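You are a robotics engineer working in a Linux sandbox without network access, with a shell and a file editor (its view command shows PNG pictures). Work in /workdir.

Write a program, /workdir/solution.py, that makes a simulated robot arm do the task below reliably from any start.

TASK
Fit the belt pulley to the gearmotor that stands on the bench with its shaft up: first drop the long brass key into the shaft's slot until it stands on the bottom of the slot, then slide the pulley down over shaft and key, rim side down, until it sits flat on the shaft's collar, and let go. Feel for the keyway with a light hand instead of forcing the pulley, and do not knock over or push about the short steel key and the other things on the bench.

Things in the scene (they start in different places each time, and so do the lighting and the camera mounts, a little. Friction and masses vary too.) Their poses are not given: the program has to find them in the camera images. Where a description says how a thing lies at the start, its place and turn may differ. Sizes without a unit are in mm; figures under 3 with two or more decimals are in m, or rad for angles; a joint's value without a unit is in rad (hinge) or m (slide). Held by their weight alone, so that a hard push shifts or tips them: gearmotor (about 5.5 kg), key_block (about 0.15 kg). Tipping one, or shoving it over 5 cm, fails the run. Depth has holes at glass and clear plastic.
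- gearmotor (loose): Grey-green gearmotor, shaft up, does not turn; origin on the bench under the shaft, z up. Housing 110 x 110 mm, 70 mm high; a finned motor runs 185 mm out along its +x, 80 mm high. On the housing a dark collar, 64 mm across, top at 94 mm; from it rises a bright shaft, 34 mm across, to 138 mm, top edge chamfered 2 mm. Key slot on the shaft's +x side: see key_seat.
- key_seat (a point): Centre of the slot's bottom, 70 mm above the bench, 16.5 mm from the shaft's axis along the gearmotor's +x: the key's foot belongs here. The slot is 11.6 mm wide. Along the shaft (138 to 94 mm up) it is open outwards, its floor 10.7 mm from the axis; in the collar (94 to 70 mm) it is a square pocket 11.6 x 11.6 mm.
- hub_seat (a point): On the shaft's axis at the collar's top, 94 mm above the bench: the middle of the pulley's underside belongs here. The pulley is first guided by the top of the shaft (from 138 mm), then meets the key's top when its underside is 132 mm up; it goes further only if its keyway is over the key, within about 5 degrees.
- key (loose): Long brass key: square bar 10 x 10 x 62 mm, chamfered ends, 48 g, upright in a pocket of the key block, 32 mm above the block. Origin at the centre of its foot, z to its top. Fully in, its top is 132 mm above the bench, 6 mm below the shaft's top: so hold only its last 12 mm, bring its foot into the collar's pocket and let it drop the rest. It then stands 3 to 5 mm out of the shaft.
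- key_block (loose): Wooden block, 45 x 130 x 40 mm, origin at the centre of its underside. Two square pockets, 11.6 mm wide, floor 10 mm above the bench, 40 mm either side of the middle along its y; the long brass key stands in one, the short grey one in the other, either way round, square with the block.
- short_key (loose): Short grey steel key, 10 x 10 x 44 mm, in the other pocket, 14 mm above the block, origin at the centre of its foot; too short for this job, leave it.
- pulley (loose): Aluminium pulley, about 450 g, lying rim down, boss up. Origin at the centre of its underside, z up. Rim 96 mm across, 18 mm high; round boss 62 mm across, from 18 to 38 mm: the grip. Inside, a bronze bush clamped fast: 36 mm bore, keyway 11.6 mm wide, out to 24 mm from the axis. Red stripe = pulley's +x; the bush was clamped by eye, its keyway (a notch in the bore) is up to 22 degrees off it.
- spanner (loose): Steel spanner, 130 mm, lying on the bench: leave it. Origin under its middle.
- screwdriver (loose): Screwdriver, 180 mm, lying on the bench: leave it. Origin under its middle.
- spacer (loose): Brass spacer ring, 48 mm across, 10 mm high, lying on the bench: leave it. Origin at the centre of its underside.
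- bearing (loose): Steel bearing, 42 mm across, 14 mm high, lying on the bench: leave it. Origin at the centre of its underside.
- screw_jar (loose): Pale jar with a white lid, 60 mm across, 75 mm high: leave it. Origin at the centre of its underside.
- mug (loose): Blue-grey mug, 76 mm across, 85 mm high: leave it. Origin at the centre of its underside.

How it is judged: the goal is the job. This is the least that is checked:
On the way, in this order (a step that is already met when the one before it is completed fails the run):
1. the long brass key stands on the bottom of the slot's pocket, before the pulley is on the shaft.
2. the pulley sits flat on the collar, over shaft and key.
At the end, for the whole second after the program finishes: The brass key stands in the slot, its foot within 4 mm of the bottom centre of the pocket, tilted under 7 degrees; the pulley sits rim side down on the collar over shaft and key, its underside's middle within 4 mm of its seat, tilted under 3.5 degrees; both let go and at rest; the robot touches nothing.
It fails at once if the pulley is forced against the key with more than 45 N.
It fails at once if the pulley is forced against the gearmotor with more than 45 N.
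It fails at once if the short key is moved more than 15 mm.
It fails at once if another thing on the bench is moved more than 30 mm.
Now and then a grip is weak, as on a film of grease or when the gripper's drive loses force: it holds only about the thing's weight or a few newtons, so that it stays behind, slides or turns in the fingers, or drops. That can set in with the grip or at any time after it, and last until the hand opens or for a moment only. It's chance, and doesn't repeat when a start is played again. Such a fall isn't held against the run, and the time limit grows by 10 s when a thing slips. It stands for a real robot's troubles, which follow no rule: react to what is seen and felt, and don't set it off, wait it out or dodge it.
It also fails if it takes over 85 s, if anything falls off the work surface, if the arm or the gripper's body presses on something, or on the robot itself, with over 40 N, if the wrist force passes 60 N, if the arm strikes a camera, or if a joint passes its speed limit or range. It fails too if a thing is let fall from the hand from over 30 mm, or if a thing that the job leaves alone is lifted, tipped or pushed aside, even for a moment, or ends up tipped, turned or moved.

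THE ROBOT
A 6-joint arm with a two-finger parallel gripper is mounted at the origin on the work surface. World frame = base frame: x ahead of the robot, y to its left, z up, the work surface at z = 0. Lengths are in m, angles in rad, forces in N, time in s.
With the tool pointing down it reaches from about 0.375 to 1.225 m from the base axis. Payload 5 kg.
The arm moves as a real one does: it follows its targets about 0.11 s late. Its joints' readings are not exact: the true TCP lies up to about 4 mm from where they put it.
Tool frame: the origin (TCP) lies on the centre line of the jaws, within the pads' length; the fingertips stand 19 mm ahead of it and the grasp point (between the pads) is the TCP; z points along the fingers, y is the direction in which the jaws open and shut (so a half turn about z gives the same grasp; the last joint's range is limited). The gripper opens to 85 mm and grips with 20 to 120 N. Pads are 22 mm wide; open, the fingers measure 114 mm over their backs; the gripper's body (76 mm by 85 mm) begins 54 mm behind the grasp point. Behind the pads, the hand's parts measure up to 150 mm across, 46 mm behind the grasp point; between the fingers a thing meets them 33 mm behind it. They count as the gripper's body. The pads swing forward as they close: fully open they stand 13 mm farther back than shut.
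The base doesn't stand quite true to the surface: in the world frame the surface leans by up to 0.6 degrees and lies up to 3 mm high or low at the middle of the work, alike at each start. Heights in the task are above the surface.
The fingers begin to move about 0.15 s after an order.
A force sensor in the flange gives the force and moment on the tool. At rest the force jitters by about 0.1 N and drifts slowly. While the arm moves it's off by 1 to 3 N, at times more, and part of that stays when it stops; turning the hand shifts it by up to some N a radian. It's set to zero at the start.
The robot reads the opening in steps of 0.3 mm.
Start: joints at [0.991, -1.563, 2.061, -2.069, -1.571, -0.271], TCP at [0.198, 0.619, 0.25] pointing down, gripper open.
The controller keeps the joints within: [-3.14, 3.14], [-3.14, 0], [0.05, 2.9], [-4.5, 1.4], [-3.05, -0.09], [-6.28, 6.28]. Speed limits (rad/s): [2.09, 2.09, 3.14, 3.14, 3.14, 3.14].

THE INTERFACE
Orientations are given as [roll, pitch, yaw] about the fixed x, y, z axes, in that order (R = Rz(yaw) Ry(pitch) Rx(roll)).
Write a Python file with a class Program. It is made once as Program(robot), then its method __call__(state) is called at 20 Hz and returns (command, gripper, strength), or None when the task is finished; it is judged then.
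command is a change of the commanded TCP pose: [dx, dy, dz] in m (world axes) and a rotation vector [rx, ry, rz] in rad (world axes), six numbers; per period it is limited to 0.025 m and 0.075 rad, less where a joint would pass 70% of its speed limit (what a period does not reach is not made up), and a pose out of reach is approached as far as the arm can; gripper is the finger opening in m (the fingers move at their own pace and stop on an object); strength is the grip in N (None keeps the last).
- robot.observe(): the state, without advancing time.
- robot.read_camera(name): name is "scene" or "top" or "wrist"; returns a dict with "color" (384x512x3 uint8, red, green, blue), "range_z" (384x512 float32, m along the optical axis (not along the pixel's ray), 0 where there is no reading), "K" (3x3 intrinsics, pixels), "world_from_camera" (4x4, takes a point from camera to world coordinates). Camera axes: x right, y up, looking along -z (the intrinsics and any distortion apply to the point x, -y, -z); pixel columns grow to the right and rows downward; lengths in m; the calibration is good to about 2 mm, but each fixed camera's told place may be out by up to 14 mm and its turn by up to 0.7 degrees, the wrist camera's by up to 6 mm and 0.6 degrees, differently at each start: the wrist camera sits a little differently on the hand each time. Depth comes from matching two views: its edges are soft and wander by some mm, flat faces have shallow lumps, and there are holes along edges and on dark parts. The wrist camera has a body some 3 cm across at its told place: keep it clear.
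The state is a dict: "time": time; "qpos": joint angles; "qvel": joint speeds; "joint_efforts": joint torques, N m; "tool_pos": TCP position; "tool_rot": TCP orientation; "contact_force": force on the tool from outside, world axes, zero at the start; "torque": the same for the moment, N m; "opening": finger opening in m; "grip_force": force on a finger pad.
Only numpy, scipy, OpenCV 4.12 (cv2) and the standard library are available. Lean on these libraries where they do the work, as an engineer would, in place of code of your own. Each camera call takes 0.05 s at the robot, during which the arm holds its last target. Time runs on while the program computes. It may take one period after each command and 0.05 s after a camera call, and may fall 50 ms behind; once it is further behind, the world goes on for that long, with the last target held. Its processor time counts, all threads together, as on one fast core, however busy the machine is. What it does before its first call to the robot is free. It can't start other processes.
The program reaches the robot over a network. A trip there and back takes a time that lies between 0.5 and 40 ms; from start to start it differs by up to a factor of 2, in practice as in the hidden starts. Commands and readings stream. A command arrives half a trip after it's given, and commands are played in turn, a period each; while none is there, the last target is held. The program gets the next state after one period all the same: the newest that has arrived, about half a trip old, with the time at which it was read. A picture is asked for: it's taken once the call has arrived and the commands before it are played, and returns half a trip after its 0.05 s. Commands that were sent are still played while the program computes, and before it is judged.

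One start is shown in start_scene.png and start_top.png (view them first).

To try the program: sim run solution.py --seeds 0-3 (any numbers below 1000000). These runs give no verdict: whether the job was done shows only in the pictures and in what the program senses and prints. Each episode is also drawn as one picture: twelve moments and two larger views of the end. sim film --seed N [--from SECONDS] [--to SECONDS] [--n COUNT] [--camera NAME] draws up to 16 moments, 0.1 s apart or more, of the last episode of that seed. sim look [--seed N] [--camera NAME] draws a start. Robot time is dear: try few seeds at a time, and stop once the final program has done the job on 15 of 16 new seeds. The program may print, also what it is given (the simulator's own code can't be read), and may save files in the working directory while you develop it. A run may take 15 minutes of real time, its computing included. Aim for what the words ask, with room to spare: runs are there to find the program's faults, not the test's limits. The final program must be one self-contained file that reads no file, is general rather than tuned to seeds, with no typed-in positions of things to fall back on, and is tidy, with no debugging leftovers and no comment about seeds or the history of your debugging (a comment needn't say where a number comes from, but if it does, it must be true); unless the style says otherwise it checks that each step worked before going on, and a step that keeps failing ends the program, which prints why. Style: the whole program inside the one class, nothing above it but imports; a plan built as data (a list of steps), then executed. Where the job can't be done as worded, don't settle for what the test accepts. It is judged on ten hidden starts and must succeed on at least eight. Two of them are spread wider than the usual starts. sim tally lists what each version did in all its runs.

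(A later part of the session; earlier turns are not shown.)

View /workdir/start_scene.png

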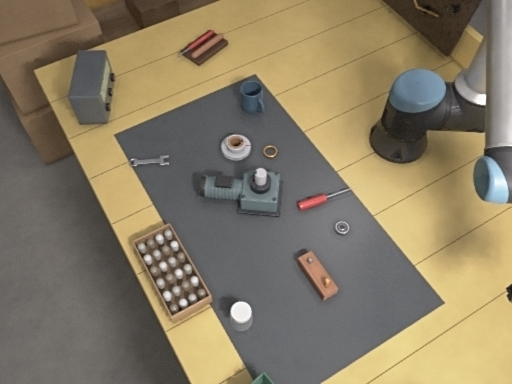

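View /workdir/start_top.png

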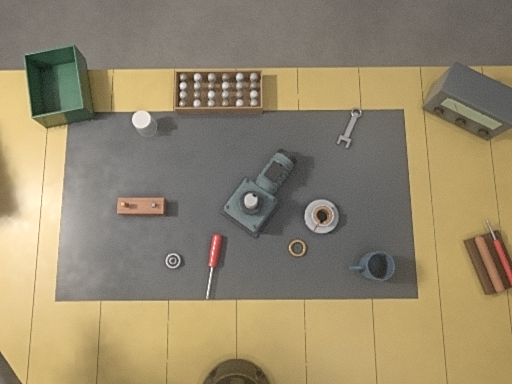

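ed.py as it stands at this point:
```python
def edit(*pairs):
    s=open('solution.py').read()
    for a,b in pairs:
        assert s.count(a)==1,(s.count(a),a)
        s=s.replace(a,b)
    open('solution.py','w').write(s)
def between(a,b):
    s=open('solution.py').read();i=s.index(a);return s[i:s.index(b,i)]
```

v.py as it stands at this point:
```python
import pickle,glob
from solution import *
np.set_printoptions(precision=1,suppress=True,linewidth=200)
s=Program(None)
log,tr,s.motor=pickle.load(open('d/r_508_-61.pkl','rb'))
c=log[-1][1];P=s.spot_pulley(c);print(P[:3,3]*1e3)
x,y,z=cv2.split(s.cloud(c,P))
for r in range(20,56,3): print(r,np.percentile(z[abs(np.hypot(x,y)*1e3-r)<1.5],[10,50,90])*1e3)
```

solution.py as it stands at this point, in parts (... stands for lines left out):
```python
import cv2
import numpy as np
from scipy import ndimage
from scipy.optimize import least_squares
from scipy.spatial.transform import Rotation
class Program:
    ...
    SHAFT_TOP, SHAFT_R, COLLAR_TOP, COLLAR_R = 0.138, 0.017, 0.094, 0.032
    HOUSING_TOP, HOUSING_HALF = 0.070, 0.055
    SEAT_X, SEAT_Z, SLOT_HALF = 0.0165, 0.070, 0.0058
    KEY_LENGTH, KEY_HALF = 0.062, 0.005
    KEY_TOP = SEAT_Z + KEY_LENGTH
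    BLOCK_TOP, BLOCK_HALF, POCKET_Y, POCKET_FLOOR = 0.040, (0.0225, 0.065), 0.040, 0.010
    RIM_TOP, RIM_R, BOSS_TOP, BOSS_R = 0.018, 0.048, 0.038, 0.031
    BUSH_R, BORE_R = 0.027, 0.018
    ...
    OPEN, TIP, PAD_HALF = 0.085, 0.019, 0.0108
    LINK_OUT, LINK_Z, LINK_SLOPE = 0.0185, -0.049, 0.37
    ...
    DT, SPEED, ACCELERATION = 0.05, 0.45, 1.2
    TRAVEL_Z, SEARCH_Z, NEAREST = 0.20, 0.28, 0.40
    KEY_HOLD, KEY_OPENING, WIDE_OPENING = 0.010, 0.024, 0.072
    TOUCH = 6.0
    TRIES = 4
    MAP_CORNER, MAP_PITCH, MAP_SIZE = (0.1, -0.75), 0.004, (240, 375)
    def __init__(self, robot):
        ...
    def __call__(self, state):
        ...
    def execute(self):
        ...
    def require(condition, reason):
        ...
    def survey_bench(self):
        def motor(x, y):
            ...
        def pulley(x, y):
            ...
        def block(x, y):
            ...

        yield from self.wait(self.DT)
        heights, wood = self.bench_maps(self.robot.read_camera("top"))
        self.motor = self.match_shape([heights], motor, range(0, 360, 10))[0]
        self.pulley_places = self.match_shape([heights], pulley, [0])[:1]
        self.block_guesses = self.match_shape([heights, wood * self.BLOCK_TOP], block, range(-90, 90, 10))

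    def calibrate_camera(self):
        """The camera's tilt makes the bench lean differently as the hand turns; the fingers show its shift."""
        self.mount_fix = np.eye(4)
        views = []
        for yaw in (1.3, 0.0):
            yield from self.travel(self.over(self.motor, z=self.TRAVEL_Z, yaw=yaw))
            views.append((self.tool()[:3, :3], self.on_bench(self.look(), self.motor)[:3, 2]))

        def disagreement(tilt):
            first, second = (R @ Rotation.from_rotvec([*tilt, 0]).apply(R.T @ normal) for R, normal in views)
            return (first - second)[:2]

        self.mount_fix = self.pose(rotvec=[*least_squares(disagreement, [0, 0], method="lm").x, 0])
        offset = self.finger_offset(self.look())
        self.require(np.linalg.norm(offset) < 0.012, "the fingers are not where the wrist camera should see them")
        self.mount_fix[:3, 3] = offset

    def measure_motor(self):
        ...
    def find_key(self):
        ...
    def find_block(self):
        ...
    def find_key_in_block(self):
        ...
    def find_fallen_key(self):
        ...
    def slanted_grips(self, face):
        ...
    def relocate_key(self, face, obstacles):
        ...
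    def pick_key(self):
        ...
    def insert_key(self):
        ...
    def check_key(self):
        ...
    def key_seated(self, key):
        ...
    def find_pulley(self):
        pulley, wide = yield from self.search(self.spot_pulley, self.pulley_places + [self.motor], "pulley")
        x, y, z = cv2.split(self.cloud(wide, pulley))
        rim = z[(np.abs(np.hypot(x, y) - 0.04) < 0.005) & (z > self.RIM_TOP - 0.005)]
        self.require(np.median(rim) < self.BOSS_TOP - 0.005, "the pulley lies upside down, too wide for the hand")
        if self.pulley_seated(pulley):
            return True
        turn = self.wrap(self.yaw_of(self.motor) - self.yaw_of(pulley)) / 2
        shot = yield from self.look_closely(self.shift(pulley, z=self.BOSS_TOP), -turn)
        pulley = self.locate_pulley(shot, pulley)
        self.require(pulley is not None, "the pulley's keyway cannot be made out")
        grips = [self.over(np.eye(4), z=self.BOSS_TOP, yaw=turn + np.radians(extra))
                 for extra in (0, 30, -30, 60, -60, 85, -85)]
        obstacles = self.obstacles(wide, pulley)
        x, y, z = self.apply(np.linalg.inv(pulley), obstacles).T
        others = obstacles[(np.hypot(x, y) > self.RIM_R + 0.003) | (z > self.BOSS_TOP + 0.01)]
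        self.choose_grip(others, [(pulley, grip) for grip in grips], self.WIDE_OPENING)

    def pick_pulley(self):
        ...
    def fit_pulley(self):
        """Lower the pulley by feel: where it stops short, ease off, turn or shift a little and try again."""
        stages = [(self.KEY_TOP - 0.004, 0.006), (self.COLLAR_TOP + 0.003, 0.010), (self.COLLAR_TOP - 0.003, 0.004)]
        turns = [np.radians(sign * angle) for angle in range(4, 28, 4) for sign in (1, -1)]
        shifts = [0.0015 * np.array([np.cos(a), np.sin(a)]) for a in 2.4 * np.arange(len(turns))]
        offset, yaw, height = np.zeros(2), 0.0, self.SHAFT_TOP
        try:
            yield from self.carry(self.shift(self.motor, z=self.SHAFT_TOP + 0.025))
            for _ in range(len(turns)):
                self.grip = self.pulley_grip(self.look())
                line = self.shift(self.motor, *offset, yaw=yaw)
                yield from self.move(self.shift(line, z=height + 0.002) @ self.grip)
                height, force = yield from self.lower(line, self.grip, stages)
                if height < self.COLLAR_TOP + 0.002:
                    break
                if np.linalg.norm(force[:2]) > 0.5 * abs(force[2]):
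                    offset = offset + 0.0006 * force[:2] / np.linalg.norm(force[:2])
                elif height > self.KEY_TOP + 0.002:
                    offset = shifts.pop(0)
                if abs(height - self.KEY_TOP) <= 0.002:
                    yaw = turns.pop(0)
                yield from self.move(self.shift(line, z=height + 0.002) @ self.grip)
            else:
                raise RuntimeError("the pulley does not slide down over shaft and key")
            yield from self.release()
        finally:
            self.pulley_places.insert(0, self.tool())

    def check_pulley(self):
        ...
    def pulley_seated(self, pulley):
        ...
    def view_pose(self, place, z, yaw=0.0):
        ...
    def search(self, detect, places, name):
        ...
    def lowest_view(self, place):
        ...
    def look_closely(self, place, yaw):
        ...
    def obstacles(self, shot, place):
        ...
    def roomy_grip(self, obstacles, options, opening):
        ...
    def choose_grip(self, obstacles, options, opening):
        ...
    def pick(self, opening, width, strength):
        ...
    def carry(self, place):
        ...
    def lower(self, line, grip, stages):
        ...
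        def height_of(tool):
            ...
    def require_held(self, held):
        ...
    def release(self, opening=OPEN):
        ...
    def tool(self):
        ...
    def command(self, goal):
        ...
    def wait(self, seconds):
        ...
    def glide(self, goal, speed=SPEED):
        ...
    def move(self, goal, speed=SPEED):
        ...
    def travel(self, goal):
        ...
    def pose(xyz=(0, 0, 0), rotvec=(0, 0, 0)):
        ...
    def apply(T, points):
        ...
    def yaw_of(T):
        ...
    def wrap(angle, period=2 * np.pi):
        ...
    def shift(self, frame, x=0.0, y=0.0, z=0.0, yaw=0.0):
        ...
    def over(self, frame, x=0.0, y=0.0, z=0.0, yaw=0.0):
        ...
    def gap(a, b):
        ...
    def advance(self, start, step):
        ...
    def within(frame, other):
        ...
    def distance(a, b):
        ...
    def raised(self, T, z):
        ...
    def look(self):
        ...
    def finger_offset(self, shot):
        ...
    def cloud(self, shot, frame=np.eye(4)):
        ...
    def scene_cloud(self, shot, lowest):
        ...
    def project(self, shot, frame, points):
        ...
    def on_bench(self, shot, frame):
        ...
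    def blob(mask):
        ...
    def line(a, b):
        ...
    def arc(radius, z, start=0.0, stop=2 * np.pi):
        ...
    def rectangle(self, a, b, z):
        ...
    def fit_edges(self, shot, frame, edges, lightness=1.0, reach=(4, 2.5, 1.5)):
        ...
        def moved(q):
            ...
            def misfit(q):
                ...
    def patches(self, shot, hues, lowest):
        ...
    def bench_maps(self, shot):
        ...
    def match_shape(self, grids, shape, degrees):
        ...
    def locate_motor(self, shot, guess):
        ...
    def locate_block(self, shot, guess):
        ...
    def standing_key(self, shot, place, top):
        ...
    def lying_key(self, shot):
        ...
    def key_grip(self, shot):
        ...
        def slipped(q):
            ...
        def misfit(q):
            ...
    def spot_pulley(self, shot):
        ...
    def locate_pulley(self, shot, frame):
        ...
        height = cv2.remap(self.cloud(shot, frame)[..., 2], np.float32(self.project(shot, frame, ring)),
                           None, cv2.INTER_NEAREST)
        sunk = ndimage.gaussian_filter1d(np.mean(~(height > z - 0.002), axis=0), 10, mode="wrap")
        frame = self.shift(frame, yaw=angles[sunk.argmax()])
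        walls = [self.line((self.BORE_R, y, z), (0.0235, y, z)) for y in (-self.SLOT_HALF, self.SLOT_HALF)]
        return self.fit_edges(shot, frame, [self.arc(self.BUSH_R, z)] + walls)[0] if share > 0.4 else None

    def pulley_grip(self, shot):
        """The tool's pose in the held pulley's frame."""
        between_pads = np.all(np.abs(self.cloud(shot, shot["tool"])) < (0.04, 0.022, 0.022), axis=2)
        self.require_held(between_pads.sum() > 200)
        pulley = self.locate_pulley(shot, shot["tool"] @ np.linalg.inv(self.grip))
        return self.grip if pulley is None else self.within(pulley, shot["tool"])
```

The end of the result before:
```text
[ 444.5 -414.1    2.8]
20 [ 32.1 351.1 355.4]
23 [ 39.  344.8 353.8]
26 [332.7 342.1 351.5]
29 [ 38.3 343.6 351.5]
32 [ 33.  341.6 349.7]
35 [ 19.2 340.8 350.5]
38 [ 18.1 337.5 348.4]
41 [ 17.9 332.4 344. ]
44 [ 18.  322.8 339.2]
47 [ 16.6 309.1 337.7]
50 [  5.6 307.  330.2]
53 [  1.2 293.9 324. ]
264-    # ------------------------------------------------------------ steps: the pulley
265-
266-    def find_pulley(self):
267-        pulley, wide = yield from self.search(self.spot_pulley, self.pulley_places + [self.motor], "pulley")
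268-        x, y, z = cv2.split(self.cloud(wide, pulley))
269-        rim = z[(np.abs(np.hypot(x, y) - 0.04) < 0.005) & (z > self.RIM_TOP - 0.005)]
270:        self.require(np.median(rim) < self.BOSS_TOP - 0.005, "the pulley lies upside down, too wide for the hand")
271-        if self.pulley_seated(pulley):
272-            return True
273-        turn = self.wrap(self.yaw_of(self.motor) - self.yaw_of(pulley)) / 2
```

```bash
cd /workdir; python3 - <<'E'
from ed import *
edit((between("        x, y, z = cv2.split(self.cloud(wide","        if self.pulley_seated(pulley):"),'''        self.require(not self.upside_down(wide, pulley), "the pulley lies rim up, too wide for the hand")
'''),
("    def pulley_grip(",'''    def upside_down(self, shot, pulley):
        """Whether the pulley's rim is seen level with the top of its bush rather than below it."""
        x, y, z = cv2.split(self.cloud(shot, pulley))
        rim = z[np.abs(np.hypot(x, y) - (self.BOSS_R + self.RIM_R) / 2) < 0.005]
        return np.sum(np.abs(rim - self.BOSS_TOP) < 0.004) > np.sum(np.abs(rim - self.RIM_TOP) < 0.004)

    def pulley_grip('''))
E
echo "print(s.upside_down(c,P))" >> v.py; python3 v.py | tail -1 | grep False && { ./go 13,17 | grep -v drawn; cat solution.py hook.py inj.py > dev2.py; sim run dev2.py --seeds 4-6,11 | grep -v -e drawn -e printed; }
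```

```text
False
seed 13: ran (46.66 s, 0.45 s of it while the program computed)
  peaks : {'wrist_N': 24.24, 'joint_speed': 0.43}
      pul [ 0.1  0.6 -1.   0.  -0.1 -0.1]
      low 43.8 h=94.0 [-1.2 -0.6  6.7]
      seat [-0.8 -0.  94.1 -0.   0.1 -0.2]
    Done: key and pulley are seated.
    d/r_577_55.pkl
seed 17: ran (52.53 s, 0.45 s of it while the program computed)
  peaks : {'wrist_N': 19.72, 'joint_speed': 0.53}
      grip 12.64 21 9.0 [561.7 283.   82.3]
      grip 12.69 5 9.8 [561.6 283.   82.2]
    13.7 s: pick_key failed: the grip was weak, so the part was put back
      key [-1.1  0.   0.2  0.   0.5  0. ]
      pul [ 0.   0.8 -1.  -0.2 -0.  -0.5]
      low 49.6 h=94.1 [-1.4  0.3  7.2]
      seat [-0.8  0.4 94.1  0.  -0.  -0. ]
    Done: key and pulley are seated.
    d/r_508_-61.pkl
2 run
seed 4: ran (59.45 s, 0.46 s of it while the program computed)
  peaks (forces smoothed over 0.04 s; joint_speed as a share of its limit): {'wrist_N': 17.51, 'joint_speed': 0.48}
      inj 1
      low 21.5 h=99.4 [-0.7 -5.9  2. ]
      inj 1
      low 24.8 h=88.3 [ 0.6 -3.4  2.8]
      grip 33.61 21 60.9 [ 565.3 -334.7   41.4]
    34.7 s: pick_pulley failed: the grip was weak, so the part was put back
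      low 49.9 h=136.1 [-5.4  0.4  6.9]
      low 56.6 h=94.2 [-5.5 -3.   4.6]
      seat [ 0.6  0.1 94.1 -0.   0.1 -0.3]
    Done: key and pulley are seated.
    d/r_533_-41.pkl
seed 5: ran (48.12 s, 0.46 s of it while the program computed)
  peaks (forces smoothed over 0.04 s; joint_speed as a share of its limit): {'wrist_N': 17.53, 'joint_speed': 0.47}
      inj 2
      low 23.5 h=88.6 [ 5.8 -0.   1.7]
      low 37.1 h=135.6 [ 0.6 -4.2  4.3]
      low 40.6 h=120.8 [ 0.9 -5.5  2.1]
      low 45.2 h=94.1 [-2.3  1.3  9.9]
      seat [ -0.2   1.2  94.1  -0.1   0.2 -11.9]
    Done: key and pulley are seated.
    d/r_545_-23.pkl
seed 6: ran (47.69 s, 0.44 s of it while the program computed)
  peaks (forces smoothed over 0.04 s; joint_speed as a share of its limit): {'wrist_N': 17.75, 'joint_speed': 0.48}
      inj 0
      low 36.7 h=130.7 [-0.5 -1.   7.3]
      low 38.5 h=131.2 [0.1 0.1 6.7]
      low 44.8 h=94.0 [-0.8 -4.4  7. ]
      seat [-0.8 -0.5 94.2  0.1  0.1 15.1]
    Done: key and pulley are seated.
    d/r_524_-27.pkl
seed 11: ran (50.5 s, 0.46 s of it while the program computed)
  peaks (forces smoothed over 0.04 s; joint_speed as a share of its limit): {'wrist_N': 18.93, 'joint_speed': 0.44}
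      inj 3
      low 36.0 h=137.5 [-2.1 -0.4  7.8]
      low 37.7 h=136.7 [ 1.8 -3.3  4.8]
      low 39.3 h=135.9 [ 2.  -4.   6.5]
      low 43.8 h=112.4 [ 5.2 -3.3  1.4]
      low 47.6 h=94.0 [-1.9 -0.4  7.7]
      seat [-0.7  0.3 94.2 -0.1  0.1 13.4]
    Done: key and pulley are seated.
    d/r_590_26.pkl
4 run
```

```bash
cd /workdir; python3 - <<'E'
from ed import *
edit(("if abs(height - self.KEY_TOP) <= 0.002:","if -0.004 < height - self.KEY_TOP <= 0.002:"),
("    def calibrate_camera(self):\n        \"\"\"The camera's tilt makes the bench lean differently as the hand turns; the fingers show its shift.\"\"\"",
 "    def calibrate_camera(self):\n        \"\"\"Find the wrist camera's tilt from the bench seen at two hand turns, and its shift from the fingers.\"\"\""))
import pickle
from solution import *
np.set_printoptions(precision=2,suppress=True)
s=Program(None);log,tr,M=pickle.load(open('d/r_508_-61.pkl','rb'))
for t,c in log[5:9]:
    b=s.locate_block(c,s.over(c['tool']))
    if b is not None: print(round(t,1),b[:3,3]*1e3,np.degrees(s.yaw_of(b)))
E
awk 'length>120' solution.py; wc -l solution.py; sed -n 1,530p solution.py
```

```bash
cd /workdir; sim run solution.py --seeds 1000-1015 | grep -v printed | sed 's/(forces smoothed.*limit)//'
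```

```text
8.3 [560.16 243.06   1.13] -0.6059271202391535
9.2 [560.63 242.97   1.2 ] -0.6943380448281559
15.2 [560.74 242.9    1.21] -0.7394881798066797
863 solution.py
import cv2
import numpy as np
from scipy import ndimage
from scipy.optimize import least_squares
from scipy.spatial.transform import Rotation


class Program:
    """Drops the brass key into the gearmotor's shaft and slides the pulley over both.

    The top camera gives rough places and the wrist camera exact ones. Each step of
    the plan is a generator of commands that raises RuntimeError if it did not work.
    Frames are 4x4 matrices; lengths are in m, angles in rad, forces in N.
    """

    # The parts.
    SHAFT_TOP, SHAFT_R, COLLAR_TOP, COLLAR_R = 0.138, 0.017, 0.094, 0.032
    HOUSING_TOP, HOUSING_HALF = 0.070, 0.055
    SEAT_X, SEAT_Z, SLOT_HALF = 0.0165, 0.070, 0.0058
    KEY_LENGTH, KEY_HALF = 0.062, 0.005
    KEY_TOP = SEAT_Z + KEY_LENGTH
    BLOCK_TOP, BLOCK_HALF, POCKET_Y, POCKET_FLOOR = 0.040, (0.0225, 0.065), 0.040, 0.010
    RIM_TOP, RIM_R, BOSS_TOP, BOSS_R = 0.018, 0.048, 0.038, 0.031
    BUSH_R, BORE_R = 0.027, 0.018

    # The hand. LINK_* describe the flat back of each open finger, which faces the camera.
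    OPEN, TIP, PAD_HALF = 0.085, 0.019, 0.0108
    LINK_OUT, LINK_Z, LINK_SLOPE = 0.0185, -0.049, 0.37

    # The handling.
    DT, SPEED, ACCELERATION = 0.05, 0.45, 1.2
    TRAVEL_Z, SEARCH_Z, NEAREST = 0.20, 0.28, 0.40
    KEY_HOLD, KEY_OPENING, WIDE_OPENING = 0.010, 0.024, 0.072
    TOUCH = 6.0
    TRIES = 4
    MAP_CORNER, MAP_PITCH, MAP_SIZE = (0.1, -0.75), 0.004, (240, 375)

    def __init__(self, robot):
        cv2.setNumThreads(1)
        self.robot = robot
        self.state = self.target = None
        self.opening, self.strength = self.OPEN, None
        self.mount_fix = np.eye(4)
        self.motor = self.block = None
        self.block_guesses = []
        self.key_place, self.pulley_places = None, []  # where to look for the parts
        self.part = self.grip = None  # the part to pick up, and the tool's pose in its frame
        self.held_width = self.weakest_grip = None

        # "redo": where to go on after a failure. "skip": where, if the part is found in its seat.
        self.plan = [
            dict(step=self.survey_bench, redo=self.survey_bench),
            dict(step=self.calibrate_camera, redo=self.calibrate_camera),
            dict(step=self.measure_motor, redo=self.calibrate_camera),
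            dict(step=self.find_key, redo=self.find_key, skip=self.check_key),
            dict(step=self.pick_key, redo=self.find_key),
            dict(step=self.insert_key, redo=self.find_key),
            dict(step=self.check_key, redo=self.find_key),
            dict(step=self.find_pulley, redo=self.find_pulley, skip=self.check_pulley),
            dict(step=self.pick_pulley, redo=self.find_pulley),
            dict(step=self.fit_pulley, redo=self.find_pulley),
            dict(step=self.check_pulley, redo=self.find_pulley),
        ]
        self.commands = self.execute()

    def __call__(self, state):
        self.state = state
        return next(self.commands, None)

    def execute(self):
        self.target = self.tool()
        steps = [entry["step"] for entry in self.plan]
        failures = [0] * len(steps)
        i = 0
        while i < len(steps):
            try:
                seated = yield from steps[i]()
                i = steps.index(self.plan[i]["skip"]) if seated else i + 1
            except RuntimeError as reason:
                failures[i] += 1
                print(f"{self.state['time']:.1f} s: {steps[i].__name__} failed: {reason}")
                if failures[i] == self.TRIES or self.held_width:
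                    print(f"Giving up: {reason}")
                    return
                yield from self.wait(0.4)
                i = steps.index(self.plan[i]["redo"])
        print("Done: key and pulley are seated.")

    @staticmethod
    def require(condition, reason):
        if not condition:
            raise RuntimeError(reason)

    # ------------------------------------------------------------ steps: getting ready

    def survey_bench(self):
        def motor(x, y):
            r = np.hypot(x, y)
            return np.select([r < self.SHAFT_R, r < self.COLLAR_R, np.maximum(abs(x), abs(y)) < self.HOUSING_HALF,
                              (x > 0) & (x < 0.185) & (abs(y) < 0.032)],
                             [self.SHAFT_TOP, self.COLLAR_TOP, self.HOUSING_TOP, 0.075])

        def pulley(x, y):
            r = np.hypot(x, y)
            return np.select([r < self.BORE_R, r < self.BOSS_R, r < self.RIM_R], [0.01, self.BOSS_TOP, self.RIM_TOP])

        def block(x, y):
            return self.BLOCK_TOP * ((abs(x) < self.BLOCK_HALF[0]) & (abs(y) < self.BLOCK_HALF[1]))

        yield from self.wait(self.DT)
        heights, wood = self.bench_maps(self.robot.read_camera("top"))
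        self.motor = self.match_shape([heights], motor, range(0, 360, 10))[0]
        self.pulley_places = self.match_shape([heights], pulley, [0])[:1]
        self.block_guesses = self.match_shape([heights, wood * self.BLOCK_TOP], block, range(-90, 90, 10))

    def calibrate_camera(self):
        """Find the wrist camera's tilt from the bench seen at two hand turns, and its shift from the fingers."""
        self.mount_fix = np.eye(4)
        views = []
        for yaw in (1.3, 0.0):
            yield from self.travel(self.over(self.motor, z=self.TRAVEL_Z, yaw=yaw))
            views.append((self.tool()[:3, :3], self.on_bench(self.look(), self.motor)[:3, 2]))

        def disagreement(tilt):
            first, second = (R @ Rotation.from_rotvec([*tilt, 0]).apply(R.T @ normal) for R, normal in views)
            return (first - second)[:2]

        self.mount_fix = self.pose(rotvec=[*least_squares(disagreement, [0, 0], method="lm").x, 0])
        offset = self.finger_offset(self.look())
        self.require(np.linalg.norm(offset) < 0.012, "the fingers are not where the wrist camera should see them")
        self.mount_fix[:3, 3] = offset

    def measure_motor(self):
        for _ in range(2):
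            motor = self.locate_motor(self.look(), self.motor)
            self.require(motor is not None, "the gearmotor's shaft cannot be made out")
            self.motor = motor
            yield from self.move(self.over(motor, y=0.012, z=0.16))

    # ------------------------------------------------------------ steps: the key

    def find_key(self):
        self.grip = self.over(np.eye(4), z=self.KEY_LENGTH + self.TIP - self.KEY_HOLD)
        self.part = None
        if self.key_place is None:
            yield from self.find_block()
        if self.distance(self.key_place, self.motor) < 0.04:
            yield from self.travel(self.over(self.motor, y=0.012, z=0.18))
            self.part = self.standing_key(self.look(), self.shift(self.motor, x=self.SEAT_X), self.KEY_TOP)
            if self.key_seated(self.part):
                return True
        elif self.distance(self.key_place, self.block) < 0.08:
            yield from self.find_key_in_block()
        if self.part is None:
            yield from self.find_fallen_key()

    def find_block(self):
        for guess in self.block_guesses:
            yield from self.travel(self.over(guess, x=-0.015, z=0.17))
            self.block = self.key_place = self.locate_block(self.look(), guess)
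            if self.block is not None:
                return
        raise RuntimeError("the key block is nowhere to be seen")

    def find_key_in_block(self):
        yield from self.travel(self.over(self.block, x=-0.025, z=self.lowest_view(self.block)))
        shot = self.look()
        block = self.locate_block(shot, self.block)
        if block is not None:
            self.block = block
        for y in (-self.POCKET_Y, self.POCKET_Y):
            pocket = self.shift(self.block, y=y, z=self.POCKET_FLOOR)
            key = self.standing_key(shot, pocket, self.KEY_LENGTH)
            if key is not None:
                if self.within(pocket, key)[2, 3] < 0.003:
                    key = pocket
                turn = self.wrap(self.yaw_of(self.motor) - self.yaw_of(key)) / 2
                yaws = sorted(np.pi / 2 * np.array([0, 1, -1]), key=lambda yaw: abs(yaw - turn))
                options = [(self.shift(key, yaw=yaw), self.grip) for yaw in yaws]
                self.choose_grip(self.obstacles(shot, key), options, self.KEY_OPENING)
                return

    def find_fallen_key(self):
        """A lying key is taken by one end with the hand aslant, so that it can be turned upright."""
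        for may_relocate in (True, False):
            face, wide = yield from self.search(self.lying_key, [self.key_place, self.block, self.motor], "brass key")
            close = yield from self.look_closely(face, 0.0)
            face = self.lying_key(close)
            self.require(face is not None, "the fallen key cannot be made out")
            self.key_place = face
            obstacles = np.concatenate([self.obstacles(shot, face) for shot in (wide, close)])
            if not may_relocate or self.roomy_grip(obstacles, self.slanted_grips(face), self.KEY_OPENING):
                break
            yield from self.relocate_key(face, obstacles)
        self.choose_grip(obstacles, self.slanted_grips(face), self.KEY_OPENING)

    def slanted_grips(self, face):
        foot = self.pose((self.KEY_LENGTH / 2, 0, -self.KEY_HALF), (0, -np.pi / 2, 0))
        pad_corners = [self.pose((-0.0035, 0, self.KEY_LENGTH - 0.0045), (0, slant, 0))
                       for slant in np.radians([45, 60])]
        return [(self.shift(face, yaw=yaw) @ foot, self.over(corner, x=self.PAD_HALF, z=self.TIP))
                for corner in pad_corners for yaw in (0, np.pi)]

    def relocate_key(self, face, obstacles):
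        """Take a key that lies too close to something from above and lay it on free bench."""
        bench = self.motor[2, 3] + 2 * self.KEY_HALF
        spots = [self.pose((face[0, 3] + r * np.cos(a), face[1, 3] + r * np.sin(a), bench), (0, 0, self.yaw_of(face)))
                 for r in (0.05, 0.1, 0.15) for a in np.radians(range(0, 360, 30))]
        others = obstacles[np.linalg.norm(obstacles - face[:3, 3], axis=1) > 0.035]
        spot = max((s for s in spots if 0.42 < np.linalg.norm(s[:2, 3]) < 0.8), default=face,
                   key=lambda s: np.linalg.norm(others[:, :2] - s[:2, 3], axis=1).min(initial=0.1))
        across = [(face, self.over(np.eye(4), x=x, z=self.TIP - 0.008)) for x in (0, 0.02, -0.02)]
        endwise = [(face, self.over(self.pose((0, 0, -self.KEY_HALF), (lean, 0, 0)), z=back, yaw=np.pi / 2))
                   for lean, back in ((0, 0.013), (0.35, 0.016), (-0.35, 0.016))]
        if self.roomy_grip(obstacles, across, self.KEY_OPENING):
            options, opening, width = across, self.KEY_OPENING, 2 * self.KEY_HALF
        else:
            options, opening, width = endwise, self.WIDE_OPENING, self.KEY_LENGTH
        self.choose_grip(obstacles, options, opening)
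        yield from self.pick(opening, width, 40)
        self.key_place = spot
        yield from self.carry(self.shift(spot, z=self.SHAFT_TOP + 0.015))
        yield from self.move(self.shift(spot, z=0.005) @ self.grip)
        yield from self.lower(spot, self.grip, [(-0.004, 0.005)])
        yield from self.release(opening)

    def pick_key(self):
        self.key_place = self.part
        yield from self.pick(self.KEY_OPENING, 2 * self.KEY_HALF, 60)

    def insert_key(self):
        seat = self.shift(self.motor, x=self.SEAT_X)
        offsets = 0.0008 * np.array([(0, 0), (1, 0), (-1, 0), (0, 1), (0, -1), (2, 0), (-2, 0),
                                     (1, 2), (1, -2), (-1, 2), (-1, -2), (3, 0), (-3, 0)])
        height = self.SHAFT_TOP
        try:
            yield from self.carry(self.shift(seat, z=self.SHAFT_TOP + 0.014))
            for offset in offsets:
                grip = self.key_grip(self.look())
                hold = self.KEY_HOLD + max(self.grip[2, 3] - grip[2, 3], 0)
                deepest = self.SHAFT_TOP + 0.002 + hold - self.KEY_LENGTH  # the fingertips stay above the shaft
                self.require(deepest < self.COLLAR_TOP + 0.003, "the key has slid too far up between the fingers")
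                stages = [(self.SHAFT_TOP - 0.004, 0.006), (self.COLLAR_TOP + 0.004, 0.018), (deepest, 0.005)]
                line = self.shift(seat, *offset)
                yield from self.move(self.shift(line, z=height + 0.002) @ grip)
                height, _ = yield from self.lower(line, grip, stages)
                if height < max(self.COLLAR_TOP - 0.003, deepest + 0.0005):
                    break
                yield from self.move(self.shift(line, z=height + 0.002) @ grip)
            else:
                raise RuntimeError("the key does not enter the pocket")
            yield from self.release()
        finally:
            self.key_place = self.tool() @ np.linalg.inv(self.grip)

    def check_key(self):
        yield from self.travel(self.over(self.motor, y=0.012, z=0.18))
        key = self.standing_key(self.look(), self.shift(self.motor, x=self.SEAT_X), self.KEY_TOP)
        self.require(self.key_seated(key), "the key does not stand on the bottom of the slot")

    def key_seated(self, key):
        return key is not None and abs(self.within(self.motor, key)[2, 3] - self.SEAT_Z) < 0.0025

    # ------------------------------------------------------------ steps: the pulley

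    def find_pulley(self):
        pulley, wide = yield from self.search(self.spot_pulley, self.pulley_places + [self.motor], "pulley")
        self.require(not self.upside_down(wide, pulley), "the pulley lies rim up, too wide for the hand")
        if self.pulley_seated(pulley):
            return True
        turn = self.wrap(self.yaw_of(self.motor) - self.yaw_of(pulley)) / 2
        shot = yield from self.look_closely(self.shift(pulley, z=self.BOSS_TOP), -turn)
        pulley = self.locate_pulley(shot, pulley)
        self.require(pulley is not None, "the pulley's keyway cannot be made out")
        grips = [self.over(np.eye(4), z=self.BOSS_TOP, yaw=turn + np.radians(extra))
                 for extra in (0, 30, -30, 60, -60, 85, -85)]
        obstacles = self.obstacles(wide, pulley)
        x, y, z = self.apply(np.linalg.inv(pulley), obstacles).T
        others = obstacles[(np.hypot(x, y) > self.RIM_R + 0.003) | (z > self.BOSS_TOP + 0.01)]
        self.choose_grip(others, [(pulley, grip) for grip in grips], self.WIDE_OPENING)

    def pick_pulley(self):
        self.pulley_places = [self.part]
        yield from self.pick(self.WIDE_OPENING, 2 * self.BOSS_R, 80)

    def fit_pulley(self):
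        """Lower the pulley by feel: where it stops short, ease off, turn or shift a little and try again."""
        stages = [(self.KEY_TOP - 0.004, 0.006), (self.COLLAR_TOP + 0.003, 0.010), (self.COLLAR_TOP - 0.003, 0.004)]
        turns = [np.radians(sign * angle) for angle in range(4, 28, 4) for sign in (1, -1)]
        shifts = [0.0015 * np.array([np.cos(a), np.sin(a)]) for a in 2.4 * np.arange(len(turns))]
        offset, yaw, height = np.zeros(2), 0.0, self.SHAFT_TOP
        try:
            yield from self.carry(self.shift(self.motor, z=self.SHAFT_TOP + 0.025))
            for _ in range(len(turns)):
                self.grip = self.pulley_grip(self.look())
                line = self.shift(self.motor, *offset, yaw=yaw)
                yield from self.move(self.shift(line, z=height + 0.002) @ self.grip)
                height, force = yield from self.lower(line, self.grip, stages)
                if height < self.COLLAR_TOP + 0.002:
                    break
                if np.linalg.norm(force[:2]) > 0.5 * abs(force[2]):
                    offset = offset + 0.0006 * force[:2] / np.linalg.norm(force[:2])
                elif height > self.KEY_TOP + 0.002:
                    offset = shifts.pop(0)
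                if -0.004 < height - self.KEY_TOP <= 0.002:
                    yaw = turns.pop(0)
                yield from self.move(self.shift(line, z=height + 0.002) @ self.grip)
            else:
                raise RuntimeError("the pulley does not slide down over shaft and key")
            yield from self.release()
        finally:
            self.pulley_places.insert(0, self.tool())

    def check_pulley(self):
        yield from self.move(self.raised(self.target, 0.18))
        shot = self.look()
        pulley = self.locate_pulley(shot, self.shift(self.motor, z=self.COLLAR_TOP))
        self.require(self.pulley_seated(pulley), "the pulley does not sit flat on the collar")
        key = self.standing_key(shot, self.shift(self.motor, x=self.SEAT_X), self.KEY_TOP)
        self.require(self.key_seated(key), "the key is not seen in the keyway")

    def pulley_seated(self, pulley):
        if pulley is None:
            return False
        error = self.within(self.shift(self.motor, z=self.COLLAR_TOP), pulley)
        return np.linalg.norm(error[:3, 3]) < 0.003 and error[2, 2] > np.cos(np.radians(2.5))

    # ------------------------------------------------------------ handling

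    def view_pose(self, place, z, yaw=0.0):
        view = self.over(self.pose((*place[:2, 3], z), (0, 0, self.yaw_of(self.motor) + yaw)), x=-0.015)
        view[:2, 3] *= max(1, self.NEAREST / np.linalg.norm(view[:2, 3]))
        return view

    def search(self, detect, places, name):
        """Look down on the places, then around the first, until the detector finds its thing: (thing, picture)."""
        around = [self.pose(places[0][:3, 3] + (x, y, 0)) for x, y in ((0, 0.15), (0.1, 0), (0, -0.15), (-0.1, 0))]
        for place in places + around:
            yield from self.travel(self.view_pose(place, self.SEARCH_Z))
            shot = self.look()
            found = detect(shot)
            if found is not None:
                return found, shot
        raise RuntimeError(f"the {name} is nowhere to be seen")

    def lowest_view(self, place):
        """How low the open hand may hover over the place."""
        return 0.17 if self.distance(place, self.motor) < 0.13 else 0.115

    def look_closely(self, place, yaw):
        yield from self.travel(self.view_pose(place, max(self.lowest_view(place), place[2, 3] + 0.04), yaw))
        return self.look()

    def obstacles(self, shot, place):
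        """The points of all that stands on the bench near the place."""
        p = self.scene_cloud(shot, 0.004)[::3, ::3].reshape(-1, 3)
        return p[np.linalg.norm(p[:, :2] - place[:2, 3], axis=1) < 0.25]

    def roomy_grip(self, obstacles, options, opening):
        """The first (part frame, grip) pair with room for the hand, ample room if possible; or None."""
        backs = opening / 2 + 0.015
        tip = np.interp(opening, [0.02, 0.07], [self.TIP, self.TIP - 0.005])
        for margin in (0.008, 0.002):
            for part, grip in options:
                way_down = [self.pose((0, 0, lift)) @ part @ grip for lift in (0, 0.02, 0.05, 0.09)]
                x, y, z = np.concatenate([self.apply(np.linalg.inv(T), obstacles) for T in way_down]).T
                wide = np.interp(z, [-0.065, -0.033, -0.02, 0, tip], [0.07, backs + 0.018, backs, backs, backs - 0.007])
                thick = np.interp(z, [-0.054, -0.053, -0.02], [0.038, 0.02, self.PAD_HALF])
                hit = ((z < tip) & (np.abs(x) < thick + margin) & (np.abs(y) < wide + margin)
                       & ((np.abs(y) > opening / 2) | (z < -0.033)))
                if hit.sum() < 6:
                    return part, grip
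        return None

    def choose_grip(self, obstacles, options, opening):
        choice = self.roomy_grip(obstacles, options, opening)
        self.require(choice, "there is no room for the hand around the part")
        self.part, self.grip = choice

    def pick(self, opening, width, strength):
        grasp = self.part @ self.grip
        self.opening = opening
        if grasp[2, 2] > -0.98:
            yield from self.glide(self.raised(self.target, self.TRAVEL_Z))
        yield from self.move(self.raised(grasp, max(self.target[2, 3], grasp[2, 3] + 0.025)))
        yield from self.move(self.pose((0, 0, 0.012)) @ grasp, 0.15)
        line = self.pose(grasp[:3, 3])
        height, _ = yield from self.lower(line, self.within(line, grasp), [(0.004, 0.015), (0.0, 0.008)])
        self.require(height < 0.002, "the fingers met something on the way down")
        self.opening, self.strength = max(width - 0.016, 0.0), strength
        yield from self.wait(0.55)
        self.held_width, self.weakest_grip = width, self.state["grip_force"]
        if self.weakest_grip > strength / 2:
            yield from self.move(self.pose((0, 0, 0.02)) @ self.target, 0.06)
        if self.weakest_grip <= strength / 2:
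            yield from self.lower(line, self.within(line, grasp), [(0.0, 0.008)])
            yield from self.release(opening)
            raise RuntimeError("the grip was weak, so the part was put back")

    def carry(self, place):
        """Lift the held part, turn it upright and bring it to the place."""
        goal = place @ self.grip
        yield from self.glide(self.raised(self.target, goal[2, 3]))
        part = self.target @ np.linalg.inv(self.grip)
        upright = Rotation.align_vectors([place[:3, 2]], [part[:3, 2]])[0]
        if upright.magnitude() > 0.1:
            yield from self.move(self.advance(self.target, np.r_[0, 0, 0, upright.as_rotvec()]))
        yield from self.move(goal, 0.28)

    def lower(self, line, grip, stages):
        """Go down the line's z axis through (height, speed) stages, easing off at the first touch.

        Returns the height the part reached and the force met, both in the line's frame.
        """
        def height_of(tool):
            return self.within(line, tool @ np.linalg.inv(grip))[2, 3]

        readings = []
        for _ in range(3):
            readings.append(self.state["contact_force"])
            yield self.command(self.target)
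        heights = [height_of(self.target)]
        for end, speed in stages:
            if end < heights[-1]:
                heights += list(np.linspace(heights[-1], end, int((heights[-1] - end) / speed / self.DT) + 2)[1:])
        for z in heights[1:] + heights[-1:] * 4:
            yield self.command(self.shift(line, z=z) @ grip)
            force = line[:3, :3].T @ (self.state["contact_force"] - np.mean(readings, axis=0))
            height = height_of(self.tool())
            if np.linalg.norm(force) > self.TOUCH:
                yield self.command(self.shift(line, z=height + 0.0004) @ grip)
                yield from self.wait(0.2)
                break
        return height, force

    def require_held(self, held):
        if not held:
            self.held_width, self.opening = None, self.held_width + 0.014
            raise RuntimeError("the part slipped out of the fingers")

    def release(self, opening=OPEN):
        self.held_width, self.opening = None, opening
        yield from self.wait(0.7)

    # ------------------------------------------------------------ moving

    def tool(self):
        """The tool's pose as the joints read it."""
        return self.pose(self.state["tool_pos"], Rotation.from_euler("xyz", self.state["tool_rot"]).as_rotvec())

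    def command(self, goal):
        """One period's command. Whatever is held is watched here, all the time."""
        if self.held_width:
            self.weakest_grip = min(self.weakest_grip, self.state["grip_force"])
            self.require_held(self.state["opening"] > 0.9 * self.held_width - 0.005)
        step, self.target = self.gap(self.target, goal), goal
        return step, self.opening, self.strength

    def wait(self, seconds):
        for _ in range(round(seconds / self.DT)):
            yield self.command(self.target)

    def glide(self, goal, speed=SPEED):
        """Send the tool along a straight line, starting and stopping softly."""
        start = self.target
        step = self.gap(start, goal)
        length = np.linalg.norm(step[:3])
        swing = self.wrap(np.arctan2(goal[1, 3], goal[0, 3]) - np.arctan2(start[1, 3], start[0, 3]))
        if abs(step[5]) > 2 and abs(self.state["qpos"][5] + swing - step[5]) > 4.7:
            step[3:] *= 1 - 2 * np.pi / np.linalg.norm(step[3:])  # the other way round spares the last joint
        cruise = max(length / speed, np.linalg.norm(step[3:]) / 1.4, abs(swing) / 1.1, abs(swing - step[5]) / 1.8)
        count = int(max(cruise * np.pi / 2, np.pi * np.sqrt(length / 2 / self.ACCELERATION)) / self.DT) + 1
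        for i in range(1, count + 1):
            yield self.command(self.advance(start, step * (1 - np.cos(np.pi * i / count)) / 2))

    def move(self, goal, speed=SPEED):
        """Glide to the goal and come to rest, making up for what the controller left out."""
        for _ in range(3):
            yield from self.glide(goal, speed)
            yield from self.wait(0.15)
            for _ in range(10):
                if np.abs(self.state["qvel"]).max() < 0.004:
                    break
                yield self.command(self.target)
            error = self.gap(self.tool(), goal)
            if np.linalg.norm(error[:3]) < 0.001 and np.linalg.norm(error[3:]) < 0.006:
                return
            self.target = self.tool()

    def travel(self, goal):
        """Move the empty hand: up, across above everything on the bench, and down."""
        level = min(goal[2, 3], self.TRAVEL_Z)
        if self.distance(self.target, goal) > 0.07 or self.target[2, 2] > -0.98:
            level = self.TRAVEL_Z
        if self.target[2, 3] < level - 0.005:
            yield from self.glide(self.raised(self.target, level))
        self.opening = self.OPEN
        if goal[2, 3] < 0.16 and self.distance(self.target, goal) > 0.07:
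            yield from self.glide(self.raised(goal, self.TRAVEL_Z))
        yield from self.move(goal)

    # ------------------------------------------------------------ geometry

    @staticmethod
    def pose(xyz=(0, 0, 0), rotvec=(0, 0, 0)):
        T = np.eye(4)
        T[:3, :3] = Rotation.from_rotvec(rotvec).as_matrix()
        T[:3, 3] = xyz
        return T

    @staticmethod
    def apply(T, points):
        return np.asarray(points) @ T[:3, :3].T + T[:3, 3]

    @staticmethod
    def yaw_of(T):
        return np.arctan2(T[1, 0], T[0, 0])

    @staticmethod
    def wrap(angle, period=2 * np.pi):
        return (angle + period / 2) % period - period / 2

    def shift(self, frame, x=0.0, y=0.0, z=0.0, yaw=0.0):
        return frame @ self.pose((x, y, z), (0, 0, yaw))

    def over(self, frame, x=0.0, y=0.0, z=0.0, yaw=0.0):
        """The tool pose that points down at a place in the frame."""
        return self.shift(frame, x, y, z, yaw) @ np.diag([1.0, -1, -1, 1])

    @staticmethod
```

```text
seed 1000: ran (44.78 s, 0.46 s of it while the program computed)
  peaks : {'wrist_N': 20.96, 'joint_speed': 0.44}
    Done: key and pulley are seated.
seed 1001: ran (45.4 s, 0.46 s of it while the program computed)
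  peaks : {'wrist_N': 18.56, 'joint_speed': 0.52}
    Done: key and pulley are seated.
seed 1002: ran (45.73 s, 0.43 s of it while the program computed)
  peaks : {'wrist_N': 20.52, 'joint_speed': 0.45}
    Done: key and pulley are seated.
seed 1003: ran (46.0 s, 0.42 s of it while the program computed)
  peaks : {'wrist_N': 20.08, 'joint_speed': 0.49}
    Done: key and pulley are seated.
seed 1004: ran (45.63 s, 0.42 s of it while the program computed)
  peaks : {'wrist_N': 17.22, 'joint_speed': 0.43}
    Done: key and pulley are seated.
seed 1005: ran (43.74 s, 0.45 s of it while the program computed)
  peaks : {'wrist_N': 25.2, 'joint_speed': 0.57}
    Done: key and pulley are seated.
seed 1006: ran (45.77 s, 0.44 s of it while the program computed)
  peaks : {'wrist_N': 17.92, 'joint_speed': 0.43}
    Done: key and pulley are seated.
seed 1007: ran (43.33 s, 0.42 s of it while the program computed)
  peaks : {'wrist_N': 21.64, 'joint_speed': 0.45}
    Done: key and pulley are seated.
seed 1008: ran (46.78 s, 0.42 s of it while the program computed)
  peaks : {'wrist_N': 18.86, 'joint_speed': 0.55}
    Done: key and pulley are seated.
seed 1009: ran (45.15 s, 0.42 s of it while the program computed)
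  peaks : {'wrist_N': 25.22, 'joint_speed': 0.57}
    Done: key and pulley are seated.
seed 1010: ran (44.39 s, 0.47 s of it while the program computed)
  peaks : {'wrist_N': 17.2, 'joint_speed': 0.5}
    Done: key and pulley are seated.
seed 1011: ran (44.6 s, 0.47 s of it while the program computed)
  peaks : {'wrist_N': 21.65, 'joint_speed': 0.45}
    Done: key and pulley are seated.
seed 1012: ran (45.48 s, 0.46 s of it while the program computed)
  peaks : {'wrist_N': 17.96, 'joint_speed': 0.44}
    Done: key and pulley are seated.
seed 1013: ran (43.45 s, 0.42 s of it while the program computed)
  peaks : {'wrist_N': 17.78, 'joint_speed': 0.47}
    Done: key and pulley are seated.
seed 1014: ran (55.29 s, 0.44 s of it while the program computed)
  peaks : {'wrist_N': 18.95, 'joint_speed': 0.49}
    33.7 s: fit_pulley failed: the part slipped out of the fingers
    Done: key and pulley are seated.
seed 1015: ran (45.03 s, 0.46 s of it while the program computed)
  peaks : {'wrist_N': 18.93, 'joint_speed': 0.47}
    Done: key and pulley are seated.
seed 1000 drawn, picture: /workdir/pics/film_85_1000.png
seed 1001 drawn, picture: /workdir/pics/film_85_1001.png
seed 1002 drawn, picture: /workdir/pics/film_85_1002.png
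seed 1003 drawn, picture: /workdir/pics/film_85_1003.png
seed 1004 drawn, picture: /workdir/pics/film_85_1004.png
seed 1005 drawn, picture: /workdir/pics/film_85_1005.png
seed 1006 drawn, picture: /workdir/pics/film_85_1006.png
seed 1007 drawn, picture: /workdir/pics/film_85_1007.png
seed 1008 drawn, picture: /workdir/pics/film_85_1008.png
seed 1009 drawn, picture: /workdir/pics/film_85_1009.png
seed 1010 drawn, picture: /workdir/pics/film_85_1010.png
seed 1011 drawn, picture: /workdir/pics/film_85_1011.png
seed 1012 drawn, picture: /workdir/pics/film_85_1012.png
seed 1013 drawn, picture: /workdir/pics/film_85_1013.png
seed 1014 drawn, picture: /workdir/pics/film_85_1014.png
seed 1015 drawn, picture: /workdir/pics/film_85_1015.png
16 run
```

```bash
cd /workdir; python3 -c "
import cv2,numpy as np
I=[cv2.imread('pics/film_85_%d.png'%i) for i in range(1000,1016)]
I=[cv2.resize(np.hstack([m[675:,130:430],m[675:,660:1140]]),None,fx=.62,fy=.62,interpolation=cv2.INTER_AREA) for m in I]
cv2.imwrite('a.png',np.vstack([np.hstack(I[i:i+4]) for i in range(0,16,4)]))"; sim tally | tail -8; cp $(sim film --seed 1014 --from 32.6 --to 35.6 --n 16 --camera scene | cut -d' ' -f2) b.png
```

View /workdir/a.png

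View /workdir/b.png

```text
version 9, dev.py: 2 runs, on seeds 13-14; peak wrist force 24 N, highest fall 103 mm, largest shift of a thing to be left alone 0 mm
version 10, dev.py: 4 runs, on seeds 16-19; peak wrist force 38 N, highest fall 51 mm, largest shift of a thing to be left alone 0 mm
version 11, dev.py: 2 runs, on seeds 13,17; peak wrist force 3 N, highest fall 10 mm, largest shift of a thing to be left alone 0 mm
version 12, dev.py: 1 runs, on seeds 14; peak wrist force 9 N, highest fall 104 mm, largest shift of a thing to be left alone 0 mm
version 13, dev2.py: 5 runs, on seeds 3-6,11; peak wrist force 8 N, highest fall 10 mm, largest shift of a thing to be left alone 0 mm
version 14, dev.py: 2 runs, on seeds 13,17; peak wrist force 24 N, highest fall 10 mm, largest shift of a thing to be left alone 0 mm
version 15, dev2.py: 4 runs, on seeds 4-6,11; peak wrist force 19 N, highest fall 7 mm, largest shift of a thing to be left alone 0 mm
version 16, solution.py as it stands: 16 runs, on seeds 1000-1015; peak wrist force 25 N, highest fall 114 mm, largest shift of a thing to be left alone 0 mm
```

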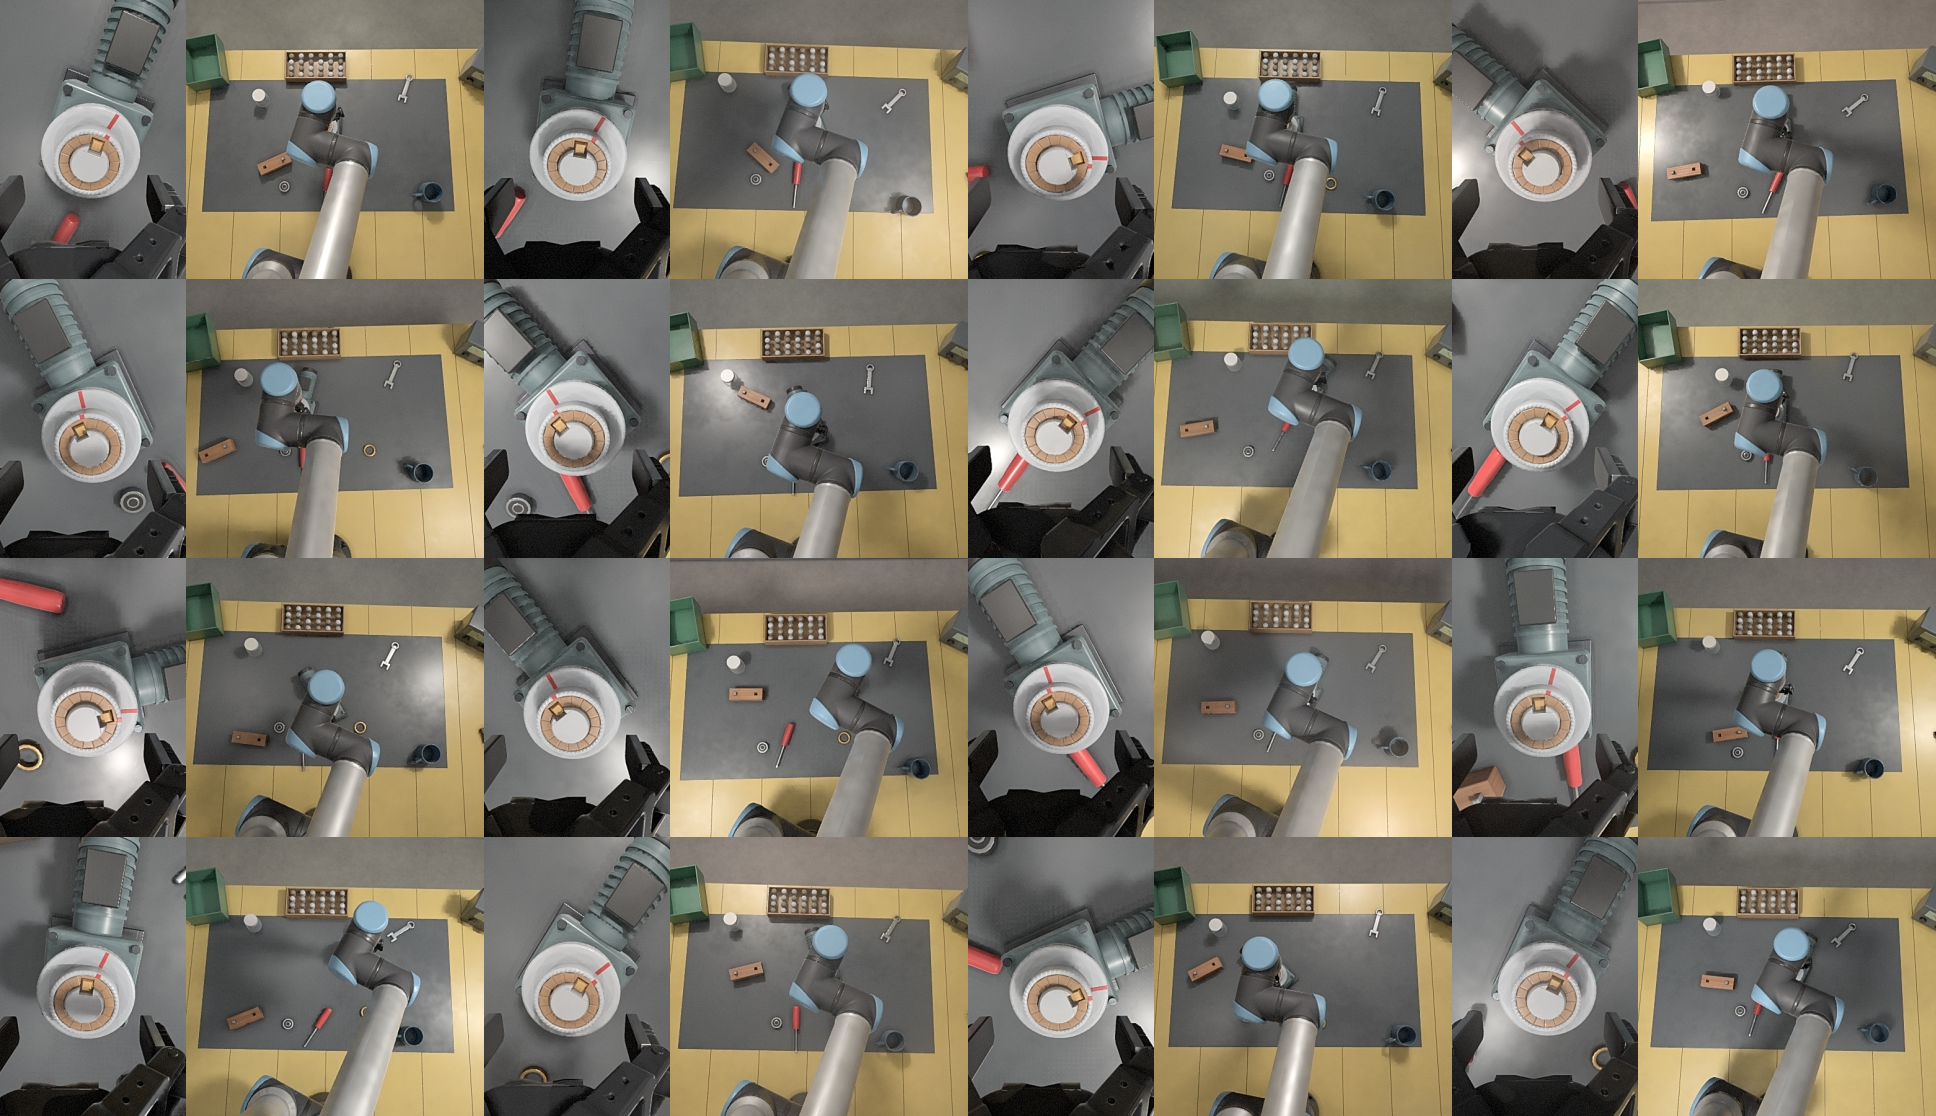

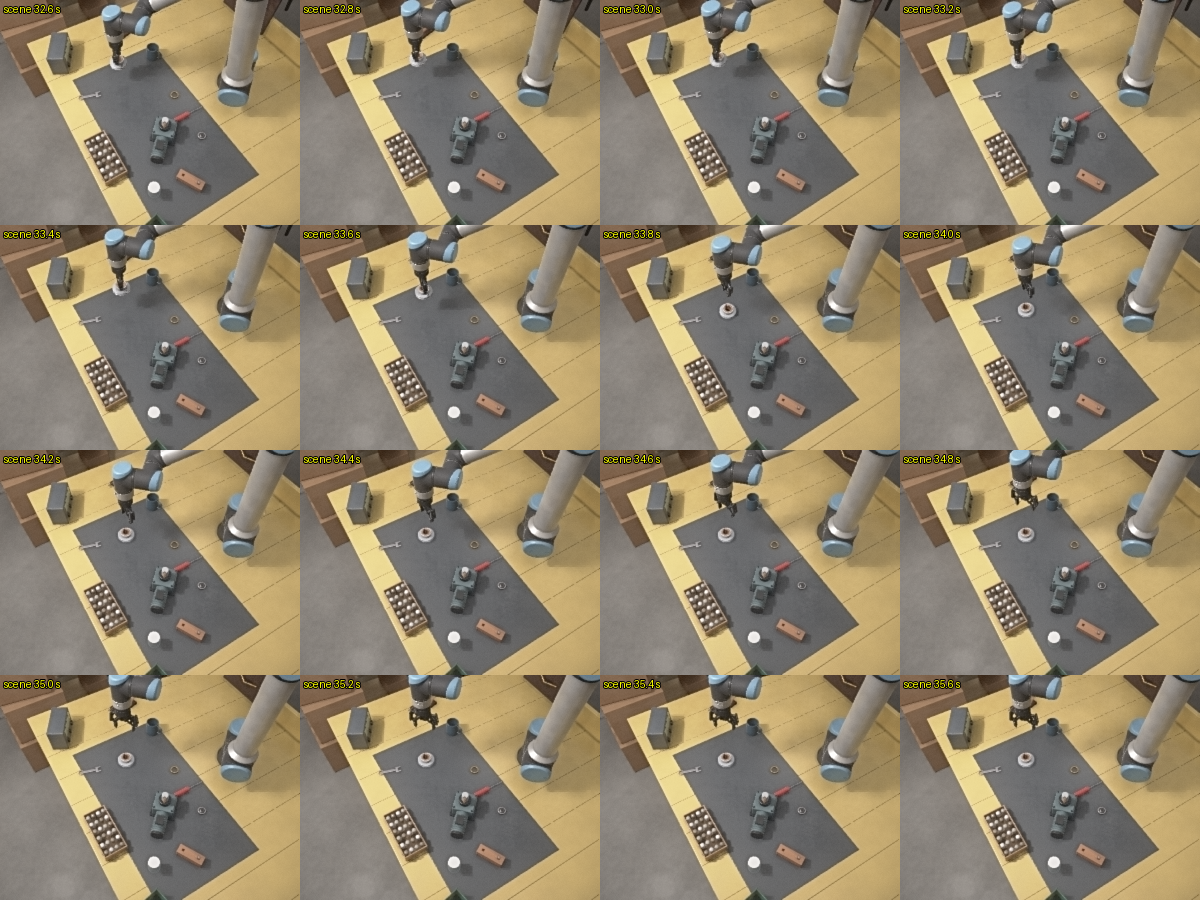

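```bash
cd /workdir; sim tally | head -12
```

```text
versions 1-4: 30 runs
version 5, dev.py: 8 runs, on seeds 3-10; peak wrist force 21 N, highest fall 10 mm, largest shift of a thing to be left alone 0 mm
version 6, dev.py: 3 runs, on seeds 11-13; peak wrist force 17 N, highest fall 128 mm, largest shift of a thing to be left alone 0 mm
version 7, dev.py: 4 runs, on seeds 11-14; peak wrist force 79 N, highest fall 115 mm, largest shift of a thing to be left alone 0 mm
version 8, dev.py: 4 runs, on seeds 15-18; peak wrist force 20 N, highest fall 139 mm, largest shift of a thing to be left alone 0 mm
version 9, dev.py: 2 runs, on seeds 13-14; peak wrist force 24 N, highest fall 103 mm, largest shift of a thing to be left alone 0 mm
version 10, dev.py: 4 runs, on seeds 16-19; peak wrist force 38 N, highest fall 51 mm, largest shift of a thing to be left alone 0 mm
version 11, dev.py: 2 runs, on seeds 13,17; peak wrist force 3 N, highest fall 10 mm, largest shift of a thing to be left alone 0 mm
version 12, dev.py: 1 runs, on seeds 14; peak wrist force 9 N, highest fall 104 mm, largest shift of a thing to be left alone 0 mm
version 13, dev2.py: 5 runs, on seeds 3-6,11; peak wrist force 8 N, highest fall 10 mm, largest shift of a thing to be left alone 0 mm
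version 14, dev.py: 2 runs, on seeds 13,17; peak wrist force 24 N, highest fall 10 mm, largest shift of a thing to be left alone 0 mm
version 15, dev2.py: 4 runs, on seeds 4-6,11; peak wrist force 19 N, highest fall 7 mm, largest shift of a thing to be left alone 0 mm
```

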